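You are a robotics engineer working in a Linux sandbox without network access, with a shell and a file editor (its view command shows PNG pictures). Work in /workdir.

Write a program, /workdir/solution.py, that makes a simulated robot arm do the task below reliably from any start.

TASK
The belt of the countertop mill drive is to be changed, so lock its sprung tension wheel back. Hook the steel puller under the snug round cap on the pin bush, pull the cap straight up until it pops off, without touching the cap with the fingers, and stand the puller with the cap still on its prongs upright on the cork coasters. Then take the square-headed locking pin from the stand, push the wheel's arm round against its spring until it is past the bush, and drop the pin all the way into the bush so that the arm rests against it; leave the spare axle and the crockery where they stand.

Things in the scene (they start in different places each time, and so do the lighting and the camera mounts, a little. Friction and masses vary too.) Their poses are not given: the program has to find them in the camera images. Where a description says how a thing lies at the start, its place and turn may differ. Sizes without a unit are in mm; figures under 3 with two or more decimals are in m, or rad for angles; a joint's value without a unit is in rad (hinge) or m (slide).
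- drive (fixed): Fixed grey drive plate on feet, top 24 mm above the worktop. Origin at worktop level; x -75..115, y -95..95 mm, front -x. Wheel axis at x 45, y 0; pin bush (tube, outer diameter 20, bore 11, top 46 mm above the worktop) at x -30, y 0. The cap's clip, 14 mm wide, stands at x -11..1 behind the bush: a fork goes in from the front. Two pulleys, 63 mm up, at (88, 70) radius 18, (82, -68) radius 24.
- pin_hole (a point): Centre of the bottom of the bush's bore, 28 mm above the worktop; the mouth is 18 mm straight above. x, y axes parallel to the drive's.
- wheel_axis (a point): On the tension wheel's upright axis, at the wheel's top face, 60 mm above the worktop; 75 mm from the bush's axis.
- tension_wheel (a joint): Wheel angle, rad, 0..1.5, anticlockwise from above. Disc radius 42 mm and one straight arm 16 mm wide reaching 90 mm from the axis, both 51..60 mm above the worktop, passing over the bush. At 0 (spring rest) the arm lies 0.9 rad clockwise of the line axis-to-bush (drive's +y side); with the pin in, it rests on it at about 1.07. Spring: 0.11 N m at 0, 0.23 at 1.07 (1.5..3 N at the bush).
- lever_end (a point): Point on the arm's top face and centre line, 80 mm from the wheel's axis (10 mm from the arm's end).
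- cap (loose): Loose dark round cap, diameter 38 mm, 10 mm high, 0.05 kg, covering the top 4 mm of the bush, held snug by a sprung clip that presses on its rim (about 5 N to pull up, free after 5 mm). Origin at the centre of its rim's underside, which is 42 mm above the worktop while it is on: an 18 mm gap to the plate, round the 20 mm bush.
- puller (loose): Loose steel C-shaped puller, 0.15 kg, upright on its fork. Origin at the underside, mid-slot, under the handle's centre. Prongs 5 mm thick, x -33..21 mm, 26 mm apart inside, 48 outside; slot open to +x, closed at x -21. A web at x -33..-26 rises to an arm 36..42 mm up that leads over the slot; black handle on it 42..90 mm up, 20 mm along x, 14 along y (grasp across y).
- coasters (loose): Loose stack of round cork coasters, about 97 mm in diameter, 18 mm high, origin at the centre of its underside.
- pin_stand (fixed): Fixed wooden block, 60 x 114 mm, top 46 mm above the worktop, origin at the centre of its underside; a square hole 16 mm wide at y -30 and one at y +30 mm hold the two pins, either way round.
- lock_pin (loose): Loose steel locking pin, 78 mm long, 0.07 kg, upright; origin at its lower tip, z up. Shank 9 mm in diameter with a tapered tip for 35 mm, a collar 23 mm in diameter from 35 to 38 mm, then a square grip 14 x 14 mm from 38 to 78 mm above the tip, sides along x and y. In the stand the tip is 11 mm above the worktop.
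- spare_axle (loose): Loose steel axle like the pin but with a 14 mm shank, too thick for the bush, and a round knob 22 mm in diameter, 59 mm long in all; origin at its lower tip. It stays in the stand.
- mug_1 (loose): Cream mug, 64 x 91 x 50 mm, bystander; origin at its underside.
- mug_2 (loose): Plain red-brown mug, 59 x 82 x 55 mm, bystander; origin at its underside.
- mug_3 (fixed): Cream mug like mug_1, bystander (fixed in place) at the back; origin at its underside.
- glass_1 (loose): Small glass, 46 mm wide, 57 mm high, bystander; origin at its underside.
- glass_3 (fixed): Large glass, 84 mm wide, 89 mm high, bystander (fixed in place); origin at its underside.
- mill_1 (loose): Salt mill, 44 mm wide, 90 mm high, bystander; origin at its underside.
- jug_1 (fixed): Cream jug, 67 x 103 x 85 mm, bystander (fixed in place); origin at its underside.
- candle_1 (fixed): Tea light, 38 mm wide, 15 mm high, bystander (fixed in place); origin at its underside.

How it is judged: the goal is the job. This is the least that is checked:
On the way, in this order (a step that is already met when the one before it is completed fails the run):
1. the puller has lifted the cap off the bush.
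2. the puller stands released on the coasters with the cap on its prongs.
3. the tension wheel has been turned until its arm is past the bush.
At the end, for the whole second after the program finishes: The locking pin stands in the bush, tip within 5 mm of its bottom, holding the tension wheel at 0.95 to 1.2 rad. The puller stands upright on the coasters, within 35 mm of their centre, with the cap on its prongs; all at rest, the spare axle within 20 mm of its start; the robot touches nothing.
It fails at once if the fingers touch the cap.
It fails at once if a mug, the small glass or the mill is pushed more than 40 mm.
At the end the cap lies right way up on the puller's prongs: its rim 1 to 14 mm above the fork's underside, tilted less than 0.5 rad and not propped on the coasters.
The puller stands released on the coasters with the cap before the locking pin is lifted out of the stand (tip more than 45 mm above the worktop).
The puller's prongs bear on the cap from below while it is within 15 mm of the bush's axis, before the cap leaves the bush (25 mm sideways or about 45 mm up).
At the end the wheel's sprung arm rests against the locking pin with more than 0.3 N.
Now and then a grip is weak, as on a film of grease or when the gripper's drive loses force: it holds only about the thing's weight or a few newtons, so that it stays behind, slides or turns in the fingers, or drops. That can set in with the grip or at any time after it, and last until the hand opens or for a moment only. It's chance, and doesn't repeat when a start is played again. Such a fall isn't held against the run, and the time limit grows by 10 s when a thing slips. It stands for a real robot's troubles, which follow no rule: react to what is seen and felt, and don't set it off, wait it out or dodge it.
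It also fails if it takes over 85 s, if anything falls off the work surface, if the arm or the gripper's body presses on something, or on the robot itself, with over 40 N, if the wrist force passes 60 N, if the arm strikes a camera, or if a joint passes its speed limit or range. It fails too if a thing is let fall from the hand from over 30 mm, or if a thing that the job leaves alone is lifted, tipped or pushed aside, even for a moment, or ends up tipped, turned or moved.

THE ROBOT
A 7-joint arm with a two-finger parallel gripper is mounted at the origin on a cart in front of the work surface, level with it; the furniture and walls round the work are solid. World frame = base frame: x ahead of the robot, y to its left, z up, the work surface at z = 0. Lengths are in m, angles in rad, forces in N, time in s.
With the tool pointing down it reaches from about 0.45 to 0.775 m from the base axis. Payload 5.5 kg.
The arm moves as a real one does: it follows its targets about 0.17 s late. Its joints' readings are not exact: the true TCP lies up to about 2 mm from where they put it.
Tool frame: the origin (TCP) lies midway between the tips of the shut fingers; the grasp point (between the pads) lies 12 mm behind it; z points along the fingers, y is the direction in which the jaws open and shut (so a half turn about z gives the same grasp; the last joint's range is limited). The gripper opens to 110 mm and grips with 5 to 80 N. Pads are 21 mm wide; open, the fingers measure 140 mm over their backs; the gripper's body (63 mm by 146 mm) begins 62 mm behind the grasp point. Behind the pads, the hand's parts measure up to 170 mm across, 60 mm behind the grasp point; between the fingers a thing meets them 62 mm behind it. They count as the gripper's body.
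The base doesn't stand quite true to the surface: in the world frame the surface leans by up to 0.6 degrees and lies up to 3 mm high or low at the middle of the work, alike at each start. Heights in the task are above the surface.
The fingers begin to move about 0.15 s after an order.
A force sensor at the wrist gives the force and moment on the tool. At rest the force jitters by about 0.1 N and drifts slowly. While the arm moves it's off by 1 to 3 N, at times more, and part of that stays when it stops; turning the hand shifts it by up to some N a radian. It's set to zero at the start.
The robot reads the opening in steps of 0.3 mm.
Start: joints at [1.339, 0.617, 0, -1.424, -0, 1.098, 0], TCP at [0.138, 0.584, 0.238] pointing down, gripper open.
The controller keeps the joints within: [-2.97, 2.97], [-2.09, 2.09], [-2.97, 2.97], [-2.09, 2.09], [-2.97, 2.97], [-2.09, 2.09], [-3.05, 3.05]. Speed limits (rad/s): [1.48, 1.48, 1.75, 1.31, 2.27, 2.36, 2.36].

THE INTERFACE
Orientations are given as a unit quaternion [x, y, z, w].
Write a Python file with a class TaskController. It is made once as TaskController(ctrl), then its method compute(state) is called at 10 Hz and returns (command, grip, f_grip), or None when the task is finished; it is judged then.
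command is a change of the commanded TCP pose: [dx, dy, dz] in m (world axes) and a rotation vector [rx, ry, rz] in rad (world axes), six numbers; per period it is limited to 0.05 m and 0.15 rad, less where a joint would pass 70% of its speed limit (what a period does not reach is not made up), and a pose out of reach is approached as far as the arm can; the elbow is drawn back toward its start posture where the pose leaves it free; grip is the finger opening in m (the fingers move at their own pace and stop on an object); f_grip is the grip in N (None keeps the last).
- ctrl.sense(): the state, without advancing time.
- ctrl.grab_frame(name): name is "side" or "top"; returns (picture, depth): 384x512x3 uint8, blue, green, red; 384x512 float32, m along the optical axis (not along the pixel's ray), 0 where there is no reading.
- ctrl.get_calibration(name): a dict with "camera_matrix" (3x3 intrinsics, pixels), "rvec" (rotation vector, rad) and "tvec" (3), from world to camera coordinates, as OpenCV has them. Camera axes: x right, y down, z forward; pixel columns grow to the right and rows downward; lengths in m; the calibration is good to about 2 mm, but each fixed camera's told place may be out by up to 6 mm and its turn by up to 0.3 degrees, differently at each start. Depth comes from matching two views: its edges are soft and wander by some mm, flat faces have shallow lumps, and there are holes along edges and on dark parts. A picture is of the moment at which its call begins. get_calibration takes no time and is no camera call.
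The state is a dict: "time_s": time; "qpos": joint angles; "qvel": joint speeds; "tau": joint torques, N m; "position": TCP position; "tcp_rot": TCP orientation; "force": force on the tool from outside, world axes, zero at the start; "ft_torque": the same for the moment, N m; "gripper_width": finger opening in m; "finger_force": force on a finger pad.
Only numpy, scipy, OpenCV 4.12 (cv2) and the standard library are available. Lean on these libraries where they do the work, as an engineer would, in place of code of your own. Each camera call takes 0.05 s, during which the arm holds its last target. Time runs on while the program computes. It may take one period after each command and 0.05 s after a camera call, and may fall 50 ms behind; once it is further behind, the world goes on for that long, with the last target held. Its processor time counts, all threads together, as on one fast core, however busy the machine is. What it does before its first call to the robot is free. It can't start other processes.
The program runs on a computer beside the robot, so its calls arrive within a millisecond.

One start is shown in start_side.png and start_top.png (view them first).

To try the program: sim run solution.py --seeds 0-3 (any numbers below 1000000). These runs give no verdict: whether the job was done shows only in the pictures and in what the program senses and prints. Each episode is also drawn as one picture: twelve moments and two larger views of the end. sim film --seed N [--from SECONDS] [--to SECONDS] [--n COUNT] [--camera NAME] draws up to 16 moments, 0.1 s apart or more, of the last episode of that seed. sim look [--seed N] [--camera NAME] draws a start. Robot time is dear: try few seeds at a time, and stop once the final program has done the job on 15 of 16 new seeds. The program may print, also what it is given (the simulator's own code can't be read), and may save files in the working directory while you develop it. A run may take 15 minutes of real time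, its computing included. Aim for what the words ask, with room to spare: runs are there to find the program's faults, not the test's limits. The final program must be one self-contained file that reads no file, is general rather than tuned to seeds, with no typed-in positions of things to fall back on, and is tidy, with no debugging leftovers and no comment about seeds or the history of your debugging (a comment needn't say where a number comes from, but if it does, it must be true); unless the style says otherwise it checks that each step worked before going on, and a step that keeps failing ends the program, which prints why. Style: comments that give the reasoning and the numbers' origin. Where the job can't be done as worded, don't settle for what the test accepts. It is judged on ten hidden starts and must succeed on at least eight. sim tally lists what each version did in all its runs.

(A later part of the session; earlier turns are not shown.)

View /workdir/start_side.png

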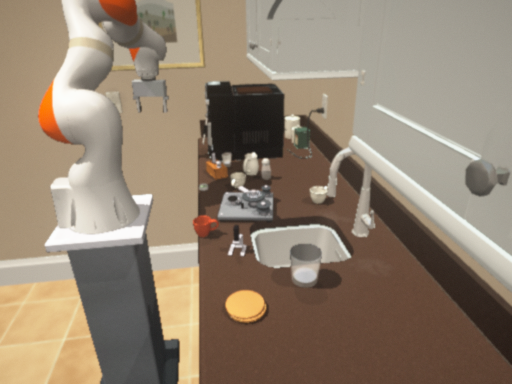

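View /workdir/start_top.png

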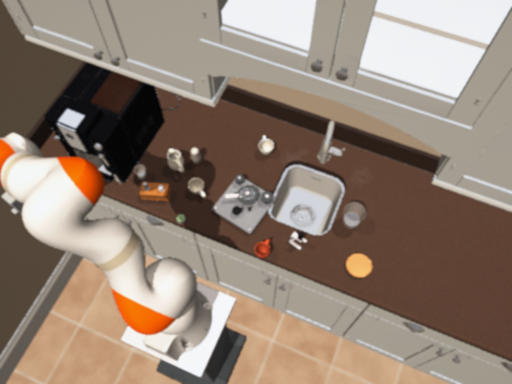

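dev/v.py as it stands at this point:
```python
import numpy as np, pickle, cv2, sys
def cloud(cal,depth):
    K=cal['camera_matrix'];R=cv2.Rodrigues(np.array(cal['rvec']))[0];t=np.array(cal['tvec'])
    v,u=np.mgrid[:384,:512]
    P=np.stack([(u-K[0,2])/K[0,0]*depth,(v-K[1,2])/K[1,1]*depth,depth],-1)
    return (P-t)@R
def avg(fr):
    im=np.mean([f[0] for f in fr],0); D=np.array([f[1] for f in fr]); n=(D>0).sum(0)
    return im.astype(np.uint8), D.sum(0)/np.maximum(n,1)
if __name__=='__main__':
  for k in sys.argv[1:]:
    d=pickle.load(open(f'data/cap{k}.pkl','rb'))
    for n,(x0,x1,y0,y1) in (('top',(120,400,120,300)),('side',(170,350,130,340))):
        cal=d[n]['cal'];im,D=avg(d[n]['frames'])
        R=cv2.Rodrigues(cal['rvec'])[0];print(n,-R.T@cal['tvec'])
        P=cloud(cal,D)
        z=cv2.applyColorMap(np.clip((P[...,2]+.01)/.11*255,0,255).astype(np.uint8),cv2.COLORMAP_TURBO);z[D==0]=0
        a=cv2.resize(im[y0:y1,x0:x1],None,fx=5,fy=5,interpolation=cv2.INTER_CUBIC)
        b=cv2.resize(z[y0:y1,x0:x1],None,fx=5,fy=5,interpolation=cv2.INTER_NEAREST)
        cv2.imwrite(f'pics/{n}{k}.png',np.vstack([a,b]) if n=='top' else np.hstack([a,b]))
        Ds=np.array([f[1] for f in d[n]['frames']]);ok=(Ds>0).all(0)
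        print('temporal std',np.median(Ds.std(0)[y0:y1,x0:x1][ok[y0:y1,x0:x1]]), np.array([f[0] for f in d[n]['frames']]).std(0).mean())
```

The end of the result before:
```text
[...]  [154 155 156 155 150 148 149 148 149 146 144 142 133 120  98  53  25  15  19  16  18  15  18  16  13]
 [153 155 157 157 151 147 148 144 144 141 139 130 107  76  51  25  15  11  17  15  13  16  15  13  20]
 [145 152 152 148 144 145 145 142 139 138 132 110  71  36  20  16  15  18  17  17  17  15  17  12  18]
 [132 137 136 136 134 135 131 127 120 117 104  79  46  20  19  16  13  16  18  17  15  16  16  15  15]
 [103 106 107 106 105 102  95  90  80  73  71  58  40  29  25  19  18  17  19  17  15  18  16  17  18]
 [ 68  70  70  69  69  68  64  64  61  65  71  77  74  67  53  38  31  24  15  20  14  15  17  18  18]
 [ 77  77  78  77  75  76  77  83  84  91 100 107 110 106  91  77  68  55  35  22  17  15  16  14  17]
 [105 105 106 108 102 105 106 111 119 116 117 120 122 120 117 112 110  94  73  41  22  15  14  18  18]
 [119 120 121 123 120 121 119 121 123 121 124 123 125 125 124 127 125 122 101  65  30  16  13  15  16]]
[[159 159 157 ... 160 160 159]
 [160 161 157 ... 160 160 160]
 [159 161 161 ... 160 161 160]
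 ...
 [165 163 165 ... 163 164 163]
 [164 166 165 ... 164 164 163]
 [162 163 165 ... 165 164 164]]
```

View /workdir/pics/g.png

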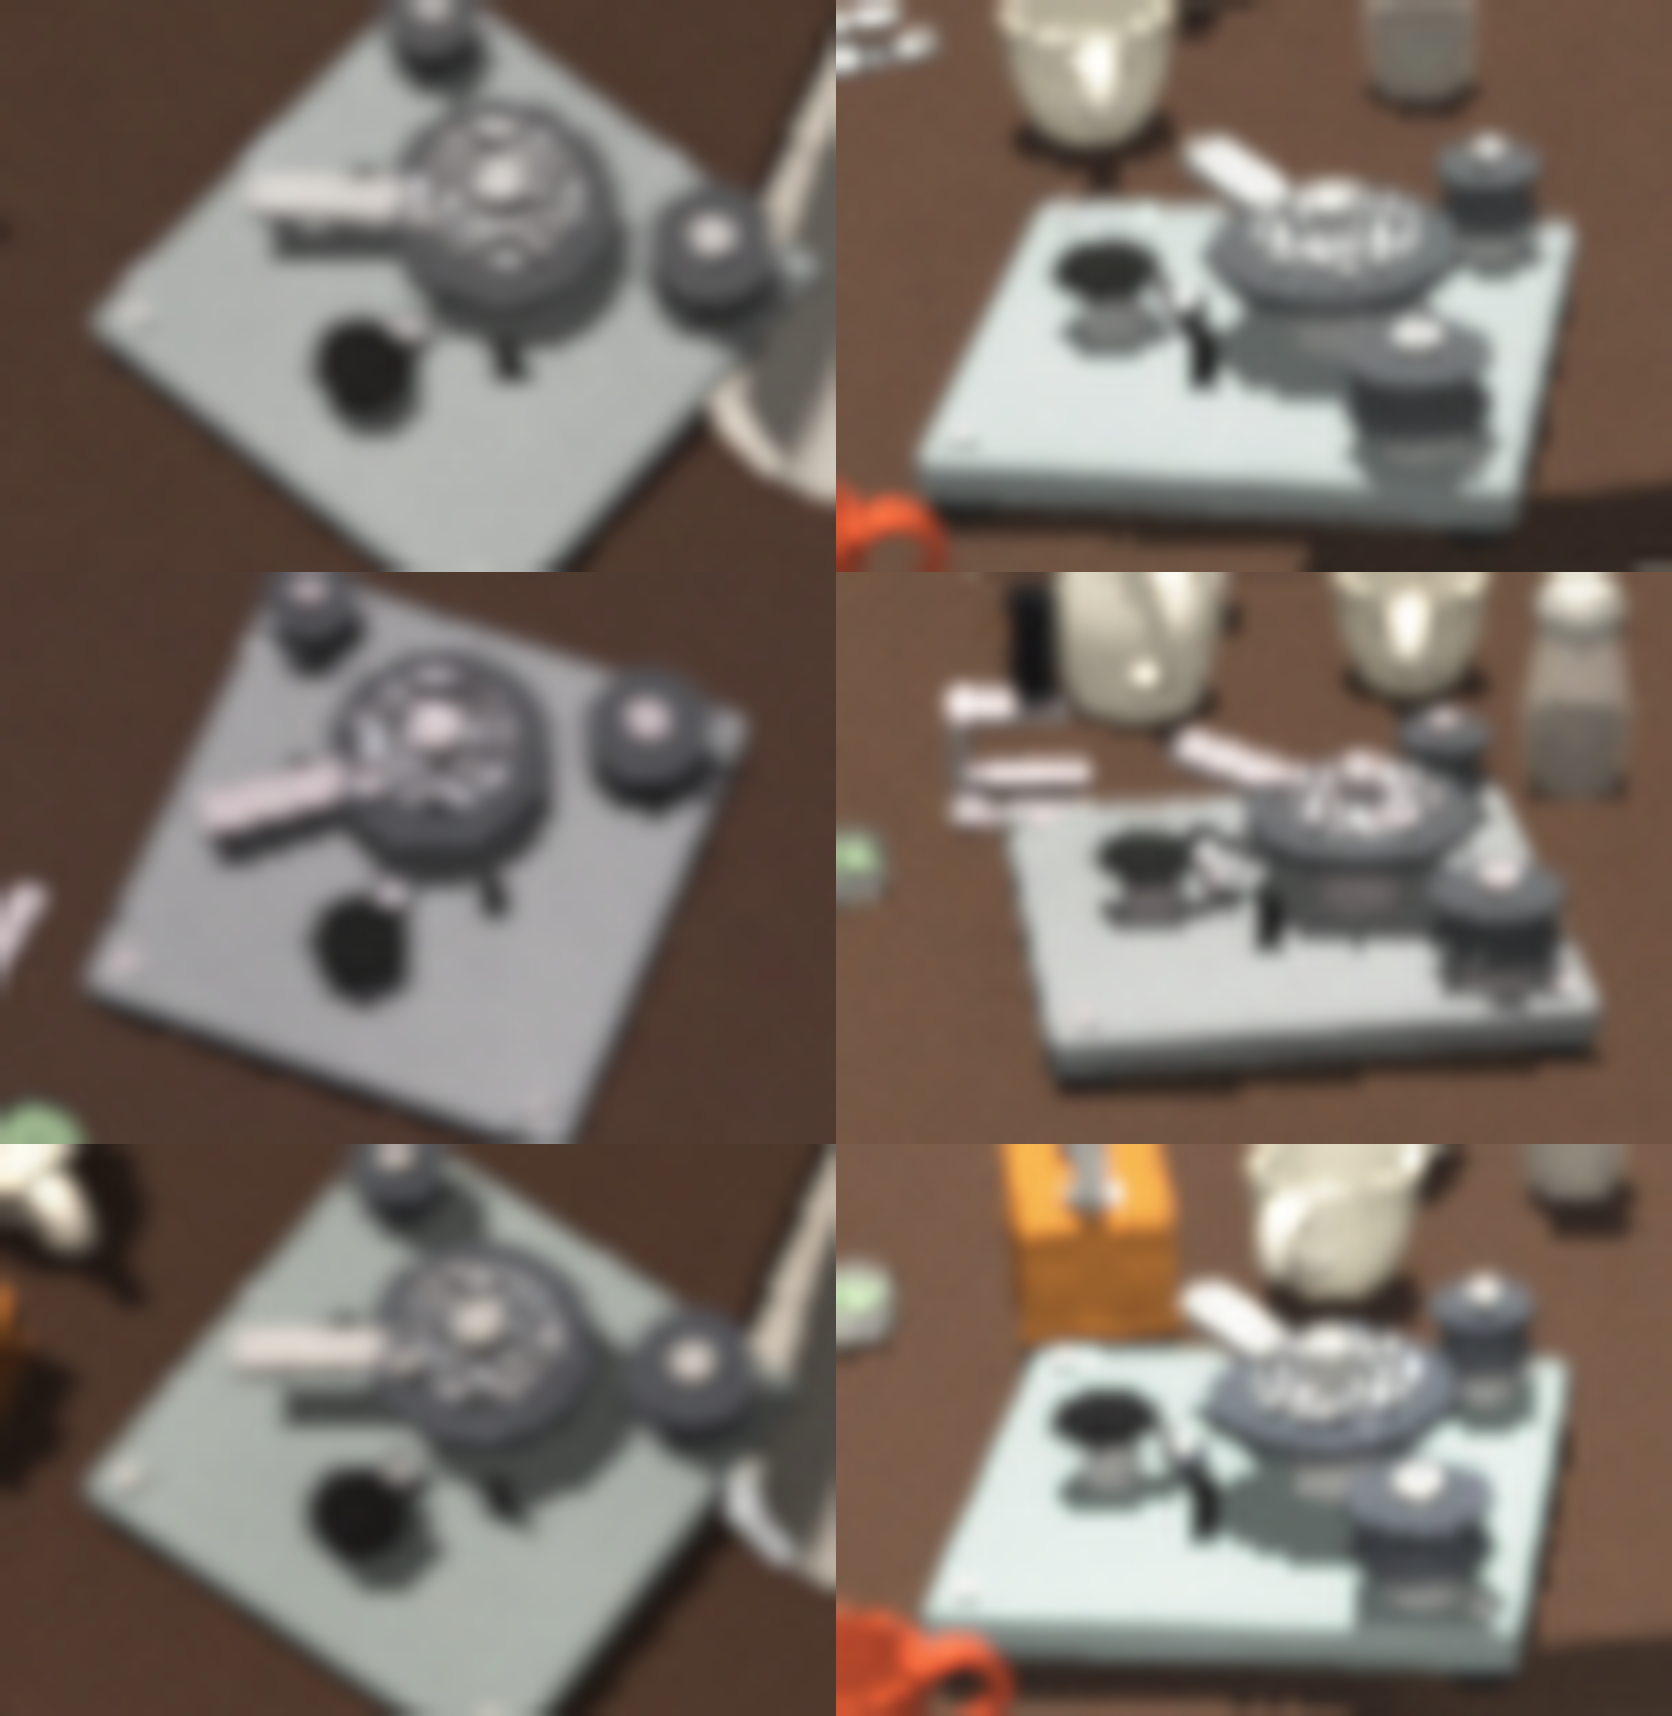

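```bash
cd /workdir; cat > dev/vis.py <<'E'
import cv2
import numpy as np
from scipy import ndimage
from scipy.optimize import least_squares
from scipy.spatial.transform import Rotation as Rot
cv2.setNumThreads(1)
MM = 1e-3
BLUR = 0.8
GAMMA = 1.0
KAPPA = 0.75

def turn(yaw):
    return Rot.from_euler("z", yaw)

class Camera:
    def __init__(self, calibration):
        self.K = np.array(calibration["camera_matrix"], float)
        self.R0 = Rot.from_rotvec(np.ravel(calibration["rvec"])).as_matrix()
        self.c0 = -self.R0.T @ np.ravel(calibration["tvec"])
        self.correct(np.zeros(6))
    def correct(self, error):
        self.error = np.array(error)
        self.R = cv2.Rodrigues(self.error[:3])[0] @ self.R0
        self.c = self.c0 + self.error[3:]
    def project(self, points):
        h = (points - self.c) @ self.R.T @ self.K.T
        return h[..., :2] / h[..., 2:]
    def depth_of(self, points):
        return (points - self.c) @ self.R[2]
    def rays(self, uv):
        return np.concatenate([uv, np.ones_like(uv[..., :1])], -1) @ np.linalg.inv(self.K).T @ self.R
    def on_plane(self, uv, z):
        ray = self.rays(np.asarray(uv, float))
        return self.c + ray * ((z - self.c[2]) / ray[..., 2:])
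    def cloud(self, depth):
        v, u = np.indices(depth.shape, float)
        return self.c + self.rays(np.stack([u, v], -1)) * depth[..., None]

class Model:
    """prisms"""
    def __init__(self, anchor):
        self.anchor = np.array(anchor) * MM
        self.points = np.zeros((0, 3)); self.faces = []; self.labels = {}; self.solids=[]
    def prism(self, outline, z, material, layer=None, flat=True):
        outline = np.array(outline, float); n = len(outline); base = len(self.points)
        pts = np.vstack([np.c_[outline, np.full(n, h)] for h in z]) * MM
        self.points = np.vstack([self.points, pts])
        faces = [(np.arange(n), (0, 0, -1)), (np.arange(n) + n, (0, 0, 1))]
        for i in range(n):
            j = (i + 1) % n; d = outline[j] - outline[i]
            faces.append((np.array([i, j, j + n, i + n]), np.array([d[1], -d[0], 0]) / np.hypot(*d)))
        for idx, normal in faces:
            key = (material, tuple(np.round(normal, 1) + 0.0) if flat or normal[2] else "round")
            label = self.labels.setdefault(key, len(self.labels) + 1)
            self.faces.append((idx + base, np.array(normal,float), label, z[0] if layer is None else layer, pts.mean(0)))
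        return self
    def box(self, x, y, z, material, layer=None):
        x, y = sorted(x), sorted(y)
        return self.prism([(x[0], y[0]), (x[1], y[0]), (x[1], y[1]), (x[0], y[1])], z, material, layer)
    def disc(self, x, y, r, z, material, layer=None):
        a = np.linspace(0, 2 * np.pi, 24 if r > 15 else 12, endpoint=False)
        return self.prism(np.c_[x + r * np.cos(a), y + r * np.sin(a)], z, material, layer, flat=False)
    def visible(self, eye):
        seen = [f for f in self.faces if f[1] @ (eye - self.points[f[0][0]]) > 0]
        return sorted(seen, key=lambda f: (f[3], -np.linalg.norm(f[4] - eye)))

def drive_model(t=12):
    m = Model((20, 0, 24)).box((-75, 115), (-95, 95), (24-t, 24), "plate")
    m.disc(45, 0, 50, (24, 66), None).disc(88, 70, 22, (24, 66), None).disc(82, -68, 28, (24, 66), None)
    m.disc(-30, 0, 26, (24, 52), None).disc(-5,63,14,(24,60),None).disc(10,-33,14,(24,50),None)
    return m

def puller_model(ww=10, aw=10, ax=10):
    m = Model((-5, 0, 30))
    for s in (-1, 1):
        m.box((-21, 21), (13 * s, 24 * s), (0, 5), "steel")
    m.box((-33, -21), (-24, 24), (0, 5), "steel")
    m.box((-33, -26), (-ww, ww), (5, 36), "steel")
    m.box((-33, ax), (-aw, aw), (36, 42), "steel")
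    return m.box((-10, 10), (-7, 7), (42, 90), "black")

def stand_model(pin_y=30, kr=11):
    m = Model((0, 0, 46)).box((-30, 30), (-57, 57), (0, 46), "wood")
    m.disc(0, pin_y, 11.5, (46, 49), "steel").box((-7, 7), (pin_y - 7, pin_y + 7), (49, 89), "steel",47)
    return m.disc(0, -pin_y, 11.5, (46, 49), "steel").disc(0, -pin_y, kr, (49, 70), "steel",47)

def coaster_model(r=48.5):
    return Model((0, 0, 18)).disc(0, 0, r, (0, 18), "cork")

SHADES = {"steel": ((215,215,215), (110,110,110)), "black": ((25,25,25), (15,15,15)), "plate": ((170,170,170), (80,80,80)),
          "wood": ((60,130,220), (30,75,135)), "cork": ((95,170,235), (50,100,150)), None: ((100,100,100),)*2,
          "body": ((110,110,110),)*2, "finger": ((130,130,130),)*2}

class View:
    SS = 5
    def __init__(self, model, camera, frame, position, rotation, backdrop=None, pad=5):
        self.model, self.camera, self.position, self.rotation = model, camera, np.array(position), rotation
        picture, depth = frame
        world = position + rotation.apply(model.points)
        uv = camera.project(world)
        lo = np.maximum(np.floor(uv.min(0)).astype(int) - pad, 0)
        hi = np.minimum(np.ceil(uv.max(0)).astype(int) + pad + 1, picture.shape[1::-1])
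        self.lo, self.shape = lo, tuple(hi - lo)[::-1]
        roi = np.s_[lo[1]:hi[1], lo[0]:hi[0]]
        self.faces = model.visible(rotation.inv().apply(camera.c - position))
        used = sorted({f[2] for f in self.faces})
        self.slot = {label: i + 1 for i, label in enumerate(used)}
        keys = {v: k for k, v in model.labels.items()}
        self.ignored = [self.slot[l] for l in used if keys[l][0] is None]
        lin = lambda a: 128 * (np.asarray(a,np.float32) / 128) ** GAMMA
        self.prior = lin([SHADES[keys[l][0]][int(keys[l][1] == "round" or rotation.apply(keys[l][1])[2] < .5)] for l in used])
        rows, cols = np.indices(np.multiply(self.shape, self.SS)) // self.SS
        self.bins = (rows * self.shape[1] + cols) * (len(used) + 1)
        self.picture = lin(picture[roi])
        self.backdrop = None if backdrop is None else lin(backdrop[roi])
        self.blocked = (depth[roi] > 0) & (depth[roi] < camera.depth_of(world).min() - 0.04)
        b = lin([42., 54., 78.]); b /= np.linalg.norm(b)
        self.W = np.eye(3) - KAPPA * np.outer(b, b)
        self.x = np.zeros(3)
    def pixels(self, x):
        rotation = turn(x[2]) * self.rotation
        centre = self.position + self.rotation.apply(self.model.anchor)
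        return self.camera.project(centre + rotation.apply(self.model.points - self.model.anchor)) + x[:2]
    def coverage(self, uv, blur=None):
        canvas = np.zeros(self.bins.shape, np.uint8)
        fine = np.round((((uv - self.lo) + .5) * self.SS - .5) * 16).astype(np.int32)
        for idx, _, label, _, _ in self.faces:
            cv2.fillConvexPoly(canvas, fine[idx], self.slot[label], cv2.LINE_8, 4)
        n = len(self.slot) + 1
        A = np.bincount((self.bins + canvas).ravel(), minlength=self.shape[0] * self.shape[1] * n)
        A = A.reshape(*self.shape, n).astype(np.float32) / self.SS ** 2
        return cv2.GaussianBlur(A, (5, 5), blur or BLUR)
    def prepare(self, A):
        inside = A[..., 0] < .97
        near = ndimage.binary_dilation(inside, iterations=2)
        self.mask = near & ~ndimage.binary_dilation(self.blocked) & (A[..., self.ignored].sum(-1) < .1)
        if self.backdrop is None:
            free = (~ndimage.binary_dilation(inside)).astype(np.float32)
            num = sum(w * cv2.GaussianBlur(self.picture * free[..., None], (0, 0), s) for s, w in ((1.2, 1), (5, 1e-3)))
            den = sum(w * cv2.GaussianBlur(free, (0, 0), s) for s, w in ((1.2, 1), (5, 1e-3)))
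            self.behind = (num / (den[..., None] + 1e-12))[self.mask]
        else:
            self.behind = self.backdrop[self.mask]
    def paint(self, A, w):
        A = A[self.mask]; target = self.picture[self.mask] - A[:, :1] * self.behind; F = A[:, 1:]
        ridge = .3
        self.colours = np.linalg.solve(F.T @ (F * w[:, None]) + ridge * np.eye(F.shape[1]), F.T @ (target * w[:, None]) + ridge * self.prior)
        return (target - F @ self.colours) @ self.W
    def fit(self, free=3, rounds=8):
        size = np.ptp(self.pixels(self.x), axis=0).max() / 2
        steps = np.array([.3, .3, .3 / size])[:free]
        for it in range(rounds):
            A = self.coverage(self.pixels(self.x))
            self.prepare(A)
            w = np.ones(self.mask.sum())
            for _ in range(2):
                r = self.paint(A, w); e = (r ** 2).sum(1)
                w = 1 / (1 + e / (SCALE if it > 1 else 2*SCALE) ** 2)
            r = self.paint(A, w); colours = self.colours
            gy, gx = np.gradient(A, axis=(0, 1))
            shade = lambda D: (D[self.mask][:, :1] * self.behind + D[self.mask][:, 1:] @ colours) @ self.W
            J = [shade(-gx), shade(-gy)]
            if free > 2:
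                d = np.array([0, 0, steps[2]])
                J.append(shade(self.coverage(self.pixels(self.x + d)) - self.coverage(self.pixels(self.x - d))) / (2 * steps[2]))
            J = np.stack(J, -1)
            F = A[self.mask][:, 1:]
            G = np.linalg.solve(F.T @ (F * w[:, None]) + .3 * np.eye(F.shape[1]), F.T @ (J.reshape(len(F), -1) * w[:, None]))
            J = ((J - (F @ G).reshape(J.shape)) * np.sqrt(w)[:, None, None]).reshape(-1, free)
            self.H = J.T @ J
            dx = np.linalg.solve(self.H + np.diag(1 / steps**2), J.T @ (r * np.sqrt(w)[:, None]).ravel())
            dx = np.clip(dx, -3 * steps, 3 * steps)
            self.x[:free] += dx
            if np.all(abs(dx) < .1 * steps): break
        self.its=it
        self.cost = np.mean(np.log1p(e / SCALE ** 2)); self.A=A; self.r=r
        self.uv = self.camera.project(self.position + self.rotation.apply(self.model.anchor)) + self.x[:2]
        return self
    def show(self):
        syn=self.picture*0; A=self.A[self.mask]; syn[self.mask]=A[:,:1]*self.behind+A[:,1:]@self.colours
        res=self.picture*0; res[self.mask]=128+3*self.r
        g=lambda a:128*(np.maximum(a,0)/128)**(1/GAMMA)
        return np.clip(np.hstack([g(self.picture),g(syn),res]),0,255).astype(np.uint8)
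SCALE=10

def blobs(mask, least):
    n, labels, stats, _ = cv2.connectedComponentsWithStats(mask.astype(np.uint8))
    return [labels == i for i in 1 + np.argsort(-stats[1:, 4]) if stats[i, 4] >= least]

def survey(cam, frame):
    picture, depth = frame
    P = cam.cloud(depth); r = np.hypot(P[..., 0], P[..., 1])
    area = (depth > 0) & (P[..., 0] > .25) & (r < .85) & (abs(P[..., 2]) < .12)
    b, g, red = np.moveaxis(picture.astype(float) + 1, -1, 0)
    table = area & (abs(P[..., 2]) < .02) & (b < .8 * red) & (red < 140)
    plane = np.linalg.lstsq(np.c_[P[table][:, :2], np.ones(table.sum())], P[table][:, 2], rcond=None)[0]
    h = P[..., 2] - P[..., :2] @ plane[:2] - plane[2]
    out = {}
    pix = lambda m: np.argwhere(m)[:, ::-1].astype(float)
    grey = area & (b > .75 * red) & (h > .012) & (h < .075)
    plate = blobs(ndimage.binary_opening(grey, iterations=2), 800)[0]
    flat = plate & (h < .034)
    rect = cv2.minAreaRect(cam.on_plane(pix(ndimage.binary_opening(flat)), .024)[:, :2].astype(np.float32))
    back = P[plate & (h > .05)][:, :2].mean(0) - rect[0]
    yaw = max(np.radians(rect[2]) + np.arange(4) * np.pi / 2, key=lambda a: back @ [np.cos(a), np.sin(a)])
    out["drive"] = np.r_[rect[0] - turn(yaw).apply([.02, 0, 0])[:2], yaw]
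    orange = area & (red > 1.6 * np.median(red[table])) & (b < .55 * red) & (g > .45 * red)
    for m in blobs(orange & (h < .03), 200):
        if .008 < np.median(h[m]) < .027:
            out["coasters"] = np.r_[cam.on_plane(pix(m), .018).mean(0)[:2], 0]; break
    for m in blobs(orange & (h > .031), 120):
        rect = cv2.minAreaRect(cam.on_plane(pix(m), .046)[:, :2].astype(np.float32))
        out["stand"] = np.r_[rect[0], np.radians(rect[2]) + (np.pi / 2 if rect[1][0] > rect[1][1] else 0)]; break
    dark = area & (picture.max(2) < .62 * np.median(red[table])) & (h > .035) & ~ndimage.binary_dilation(plate,iterations=1)
    out["cands"] = [cam.on_plane(pix(m).mean(0), .072)[:2] for m in blobs(dark, 4) if m.sum() < 80]
    return out, plane
E
cat > dev/t1.py <<'E'
import sys,pickle,time; from vis import *; import vis
from v import avg
np.set_printoptions(precision=4,suppress=True,linewidth=170)
def load(k):
    d=pickle.load(open(f'data/cap{k}.pkl','rb'))
    return {n:Camera(d[n]['cal']) for n in('top','side')},{n:avg(d[n]['frames'][:3]) for n in('top','side')}
def tile(ims,f,W=1900):
    ims=[cv2.resize(i,None,fx=f,fy=f,interpolation=0) for i in ims];out=np.zeros((4000,W,3),np.uint8);x=y=h=0
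    for i in ims:
        if x+i.shape[1]>W: x=0;y+=h+4;h=0
        out[y:y+i.shape[0],x:x+i.shape[1]]=i;x+=i.shape[1]+8;h=max(h,i.shape[0])
    cv2.imwrite('pics/g.png',out[:y+h])
if __name__=='__main__':
  ims=[]
  for k in range(14):
    cams,fr=load(k);t=time.time();o,pl=survey(cams['top'],fr['top']);print(k,o,pl,round(time.time()-t,2))
    for name,m in(('drive',drive_model()),('stand',stand_model()),('coasters',coaster_model())):
        t=time.time();v=View(m,cams['top'],fr['top'],np.r_[o[name][:2],0],turn(o[name][2])).fit(2 if name=='coasters' else 3)
        print('   ',name,v.x,v.its,round(v.cost,2),round(time.time()-t,2))
        if k<6: ims.append(v.show())
  tile(ims,4)
E
python3 dev/t1.py
```

View /workdir/pics/g.png

```text
0 {'drive': array([ 0.4947, -0.0361,  5.9763]), 'coasters': array([ 0.4115, -0.3888,  0.    ]), 'stand': array([ 0.4866, -0.5141,  2.5337]), 'cands': [array([0.433 , 0.7126]), array([0.3903, 0.4999]), array([0.4004, 0.2852])]} [ 0.0004  0.0063 -0.0006] 0.05
    drive [-0.0524 -0.5082  0.0129] 2 0.11 0.02
    stand [-0.1586 -0.1658 -0.0079] 6 0.29 0.02
    coasters [ 0.2139 -0.4747  0.    ] 2 0.12 0.0
1 {'drive': array([ 0.5276, -0.0325,  0.2438]), 'coasters': array([ 0.408 , -0.3685,  0.    ]), 'stand': array([0.3703, 0.3326, 3.0945]), 'cands': [array([0.3798, 0.5173]), array([ 0.5026, -0.435 ]), array([0.422 , 0.7287])]} [-0.0002  0.0107  0.0011] 0.03
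    drive [ 0.0472 -0.1495  0.0215] 2 0.19 0.01
    stand [-0.3455 -0.0727 -0.0063] 2 0.32 0.01
    coasters [-0.0745 -0.0674  0.    ] 2 0.09 0.0
2 {'drive': array([0.4869, 0.0708, 0.0186]), 'coasters': array([ 0.4252, -0.2738,  0.    ]), 'stand': array([ 0.4047, -0.4558,  0.4107]), 'cands': [array([0.42  , 0.7053]), array([0.4228, 0.2208]), array([0.3818, 0.5021]), array([0.4175, 0.5295])]} [0.0007 0.0022 0.0033] 0.03
    drive [-0.0135 -0.2188  0.0308] 2 0.07 0.01
    stand [ 0.3488 -0.4509  0.0335] 3 0.31 0.01
    coasters [ 0.0935 -0.7592  0.    ] 2 0.2 0.0
3 {'drive': array([ 0.4795, -0.0332,  6.0297]), 'coasters': array([ 0.4253, -0.4675,  0.    ]), 'stand': array([0.4565, 0.1853, 0.011 ]), 'cands': [array([0.39  , 0.5039]), array([ 0.4072, -0.3483]), array([0.438 , 0.7292]), array([0.4398, 0.5647])]} [0.0023 0.0109 0.0041] 0.03
    drive [-0.8548 -0.7515  0.0075] 5 0.15 0.02
    stand [-0.1911 -0.261   0.0035] 1 0.35 0.0
    coasters [-0.0998  0.1142  0.    ] 1 0.11 0.0
4 {'drive': array([ 0.4957, -0.0228,  6.0043]), 'coasters': array([0.3707, 0.2999, 0.    ]), 'stand': array([ 0.4118, -0.5104,  2.9984]), 'cands': [array([0.423 , 0.7108]), array([0.3807, 0.5061]), array([ 0.3716, -0.399 ]), array([0.4195, 0.5444])]} [-0.0037  0.007  -0.0085] 0.03
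    drive [ 0.0797 -0.7695  0.0228] 7 0.17 0.03
    stand [-0.9874 -0.596   0.0205] 5 0.39 0.01
    coasters [-0.1169 -0.0485  0.    ] 1 0.31 0.0
5 {'drive': array([0.4768, 0.0035, 6.098 ]), 'coasters': array([ 0.41  , -0.4622,  0.    ]), 'stand': array([0.3935, 0.2694, 0.1335]), 'cands': [array([0.4313, 0.7139]), array([0.4234, 0.538 ]), array([0.384 , 0.4921]), array([ 0.436 , -0.2489])]} [-0.0035  0.0069 -0.0072] 0.03
    drive [-0.7486 -0.8815  0.0504] 3 0.06 0.02
    stand [ 0.2916 -0.6244  0.0283] 2 0.23 0.01
    coasters [-0.1045  0.0683  0.    ] 1 0.27 0.0
6 {'drive': array([ 0.4856, -0.0323,  6.2199]), 'coasters': array([ 0.4328, -0.5427,  0.    ]), 'stand': array([0.4558, 0.215 , 0.5074]), 'cands': [array([0.3834, 0.5021]), array([ 0.4182, -0.3756]), array([0.4246, 0.724 ])]} [0.0032 0.0048 0.0069] 0.03
    drive [-0.0595 -0.4624 -0.0093] 6 0.17 0.03
    stand [-1.1452 -0.8301 -0.0045] 3 0.19 0.01
    coasters [-0.0341 -0.1435  0.    ] 1 0.15 0.0
7 {'drive': array([ 0.5314, -0.0382,  0.1546]), 'coasters': array([ 0.3852, -0.2965,  0.    ]), 'stand': array([ 0.5265, -0.485 ,  0.2606]), 'cands': [array([0.4424, 0.2399]), array([0.4295, 0.7255]), array([0.386 , 0.4915]), array([0.4189, 0.5349])]} [0.0027 0.0073 0.0019] 0.03
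    drive [ 0.2932 -0.1463  0.014 ] 2 0.27 0.01
    stand [-0.4538 -0.1606 -0.0302] 2 0.22 0.01
    coasters [-0.0247 -0.5915  0.    ] 2 0.24 0.0
8 {'drive': array([0.592 , 0.0248, 6.1216]), 'coasters': array([ 0.4251, -0.5065,  0.    ]), 'stand': array([ 0.4401, -0.306 ,  0.1524]), 'cands': [array([0.399, 0.303]), array([0.4242, 0.716 ]), array([0.3897, 0.5044]), array([0.4226, 0.5436])]} [ 0.0081  0.0085 -0.0008] 0.03
    drive [ 0.099  -0.1549 -0.004 ] 1 0.09 0.01
    stand [-0.0602 -0.477   0.0148] 3 0.41 0.01
    coasters [ 0.1641 -0.3354  0.    ] 1 0.14 0.0
9 {'drive': array([ 0.5054, -0.036 ,  6.0763]), 'coasters': array([0.4502, 0.36  , 0.    ]), 'stand': array([ 0.4044, -0.3652,  2.3592]), 'cands': [array([0.4272, 0.7177]), array([ 0.4403, -0.462 ]), array([0.3864, 0.5076])]} [-0.0001  0.0105 -0.0011] 0.03
    drive [-0.1252 -0.4815 -0.0085] 2 0.07 0.01
    stand [-0.0793 -0.0081  0.0415] 3 0.24 0.01
    coasters [-0.3243 -0.7091  0.    ] 2 0.12 0.0
10 {'drive': array([ 0.5331, -0.0159,  0.1692]), 'coasters': array([ 0.4217, -0.4199,  0.    ]), 'stand': array([0.4706, 0.169 , 2.4687]), 'cands': [array([ 0.5308, -0.4647]), array([0.3976, 0.4931]), array([0.4427, 0.729 ]), array([0.435, 0.55 ])]} [ 0.0022  0.0074 -0.0033] 0.03
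    drive [ 0.3391 -0.6941 -0.0058] 4 0.17 0.02
    stand [-0.0602  0.2689  0.0531] 2 0.2 0.01
    coasters [-0.0772  0.0044  0.    ] 1 0.15 0.0
11 {'drive': array([ 0.455 , -0.0241,  5.9696]), 'coasters': array([0.3649, 0.3067, 0.    ]), 'stand': array([ 0.4261, -0.4095,  0.213 ]), 'cands': [array([0.3706, 0.5008]), array([ 0.5466, -0.4369]), array([0.4181, 0.7313])]} [-0.0063  0.0065  0.0024] 0.03
    drive [-0.7033 -0.3195  0.0262] 3 0.3 0.02
    stand [-4.4357 -1.105  -0.0362] 6 0.23 0.01
    coasters [-0.0619 -0.1303  0.    ] 1 0.2 0.0
12 {'drive': array([0.4953, 0.0094, 6.072 ]), 'coasters': array([0.3786, 0.3101, 0.    ]), 'stand': array([ 0.4515, -0.4622,  2.9244]), 'cands': [array([0.3878, 0.5032]), array([0.431 , 0.7259]), array([ 0.4067, -0.3315])]} [0.0034 0.0088 0.0074] 0.03
    drive [-1.0519 -0.3756  0.0115] 7 0.07 0.03
    stand [ 0.122  -0.4242 -0.0589] 2 0.17 0.01
    coasters [-0.4211 -0.3459  0.    ] 3 0.23 0.0
13 {'drive': array([0.5844, 0.0026, 6.1514]), 'coasters': array([0.3776, 0.3083, 0.    ]), 'stand': array([ 0.3926, -0.3917,  0.1902]), 'cands': [array([0.391 , 0.5167]), array([ 0.5077, -0.4904]), array([0.4352, 0.731 ])]} [0.0043 0.0075 0.008 ] 0.03
    drive [-0.4259 -0.4246 -0.0148] 3 0.07 0.02
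    stand [-0.1354 -0.2786  0.0199] 2 0.11 0.01
    coasters [ 0.1429 -0.0299  0.    ] 1 0.12 0.0
```

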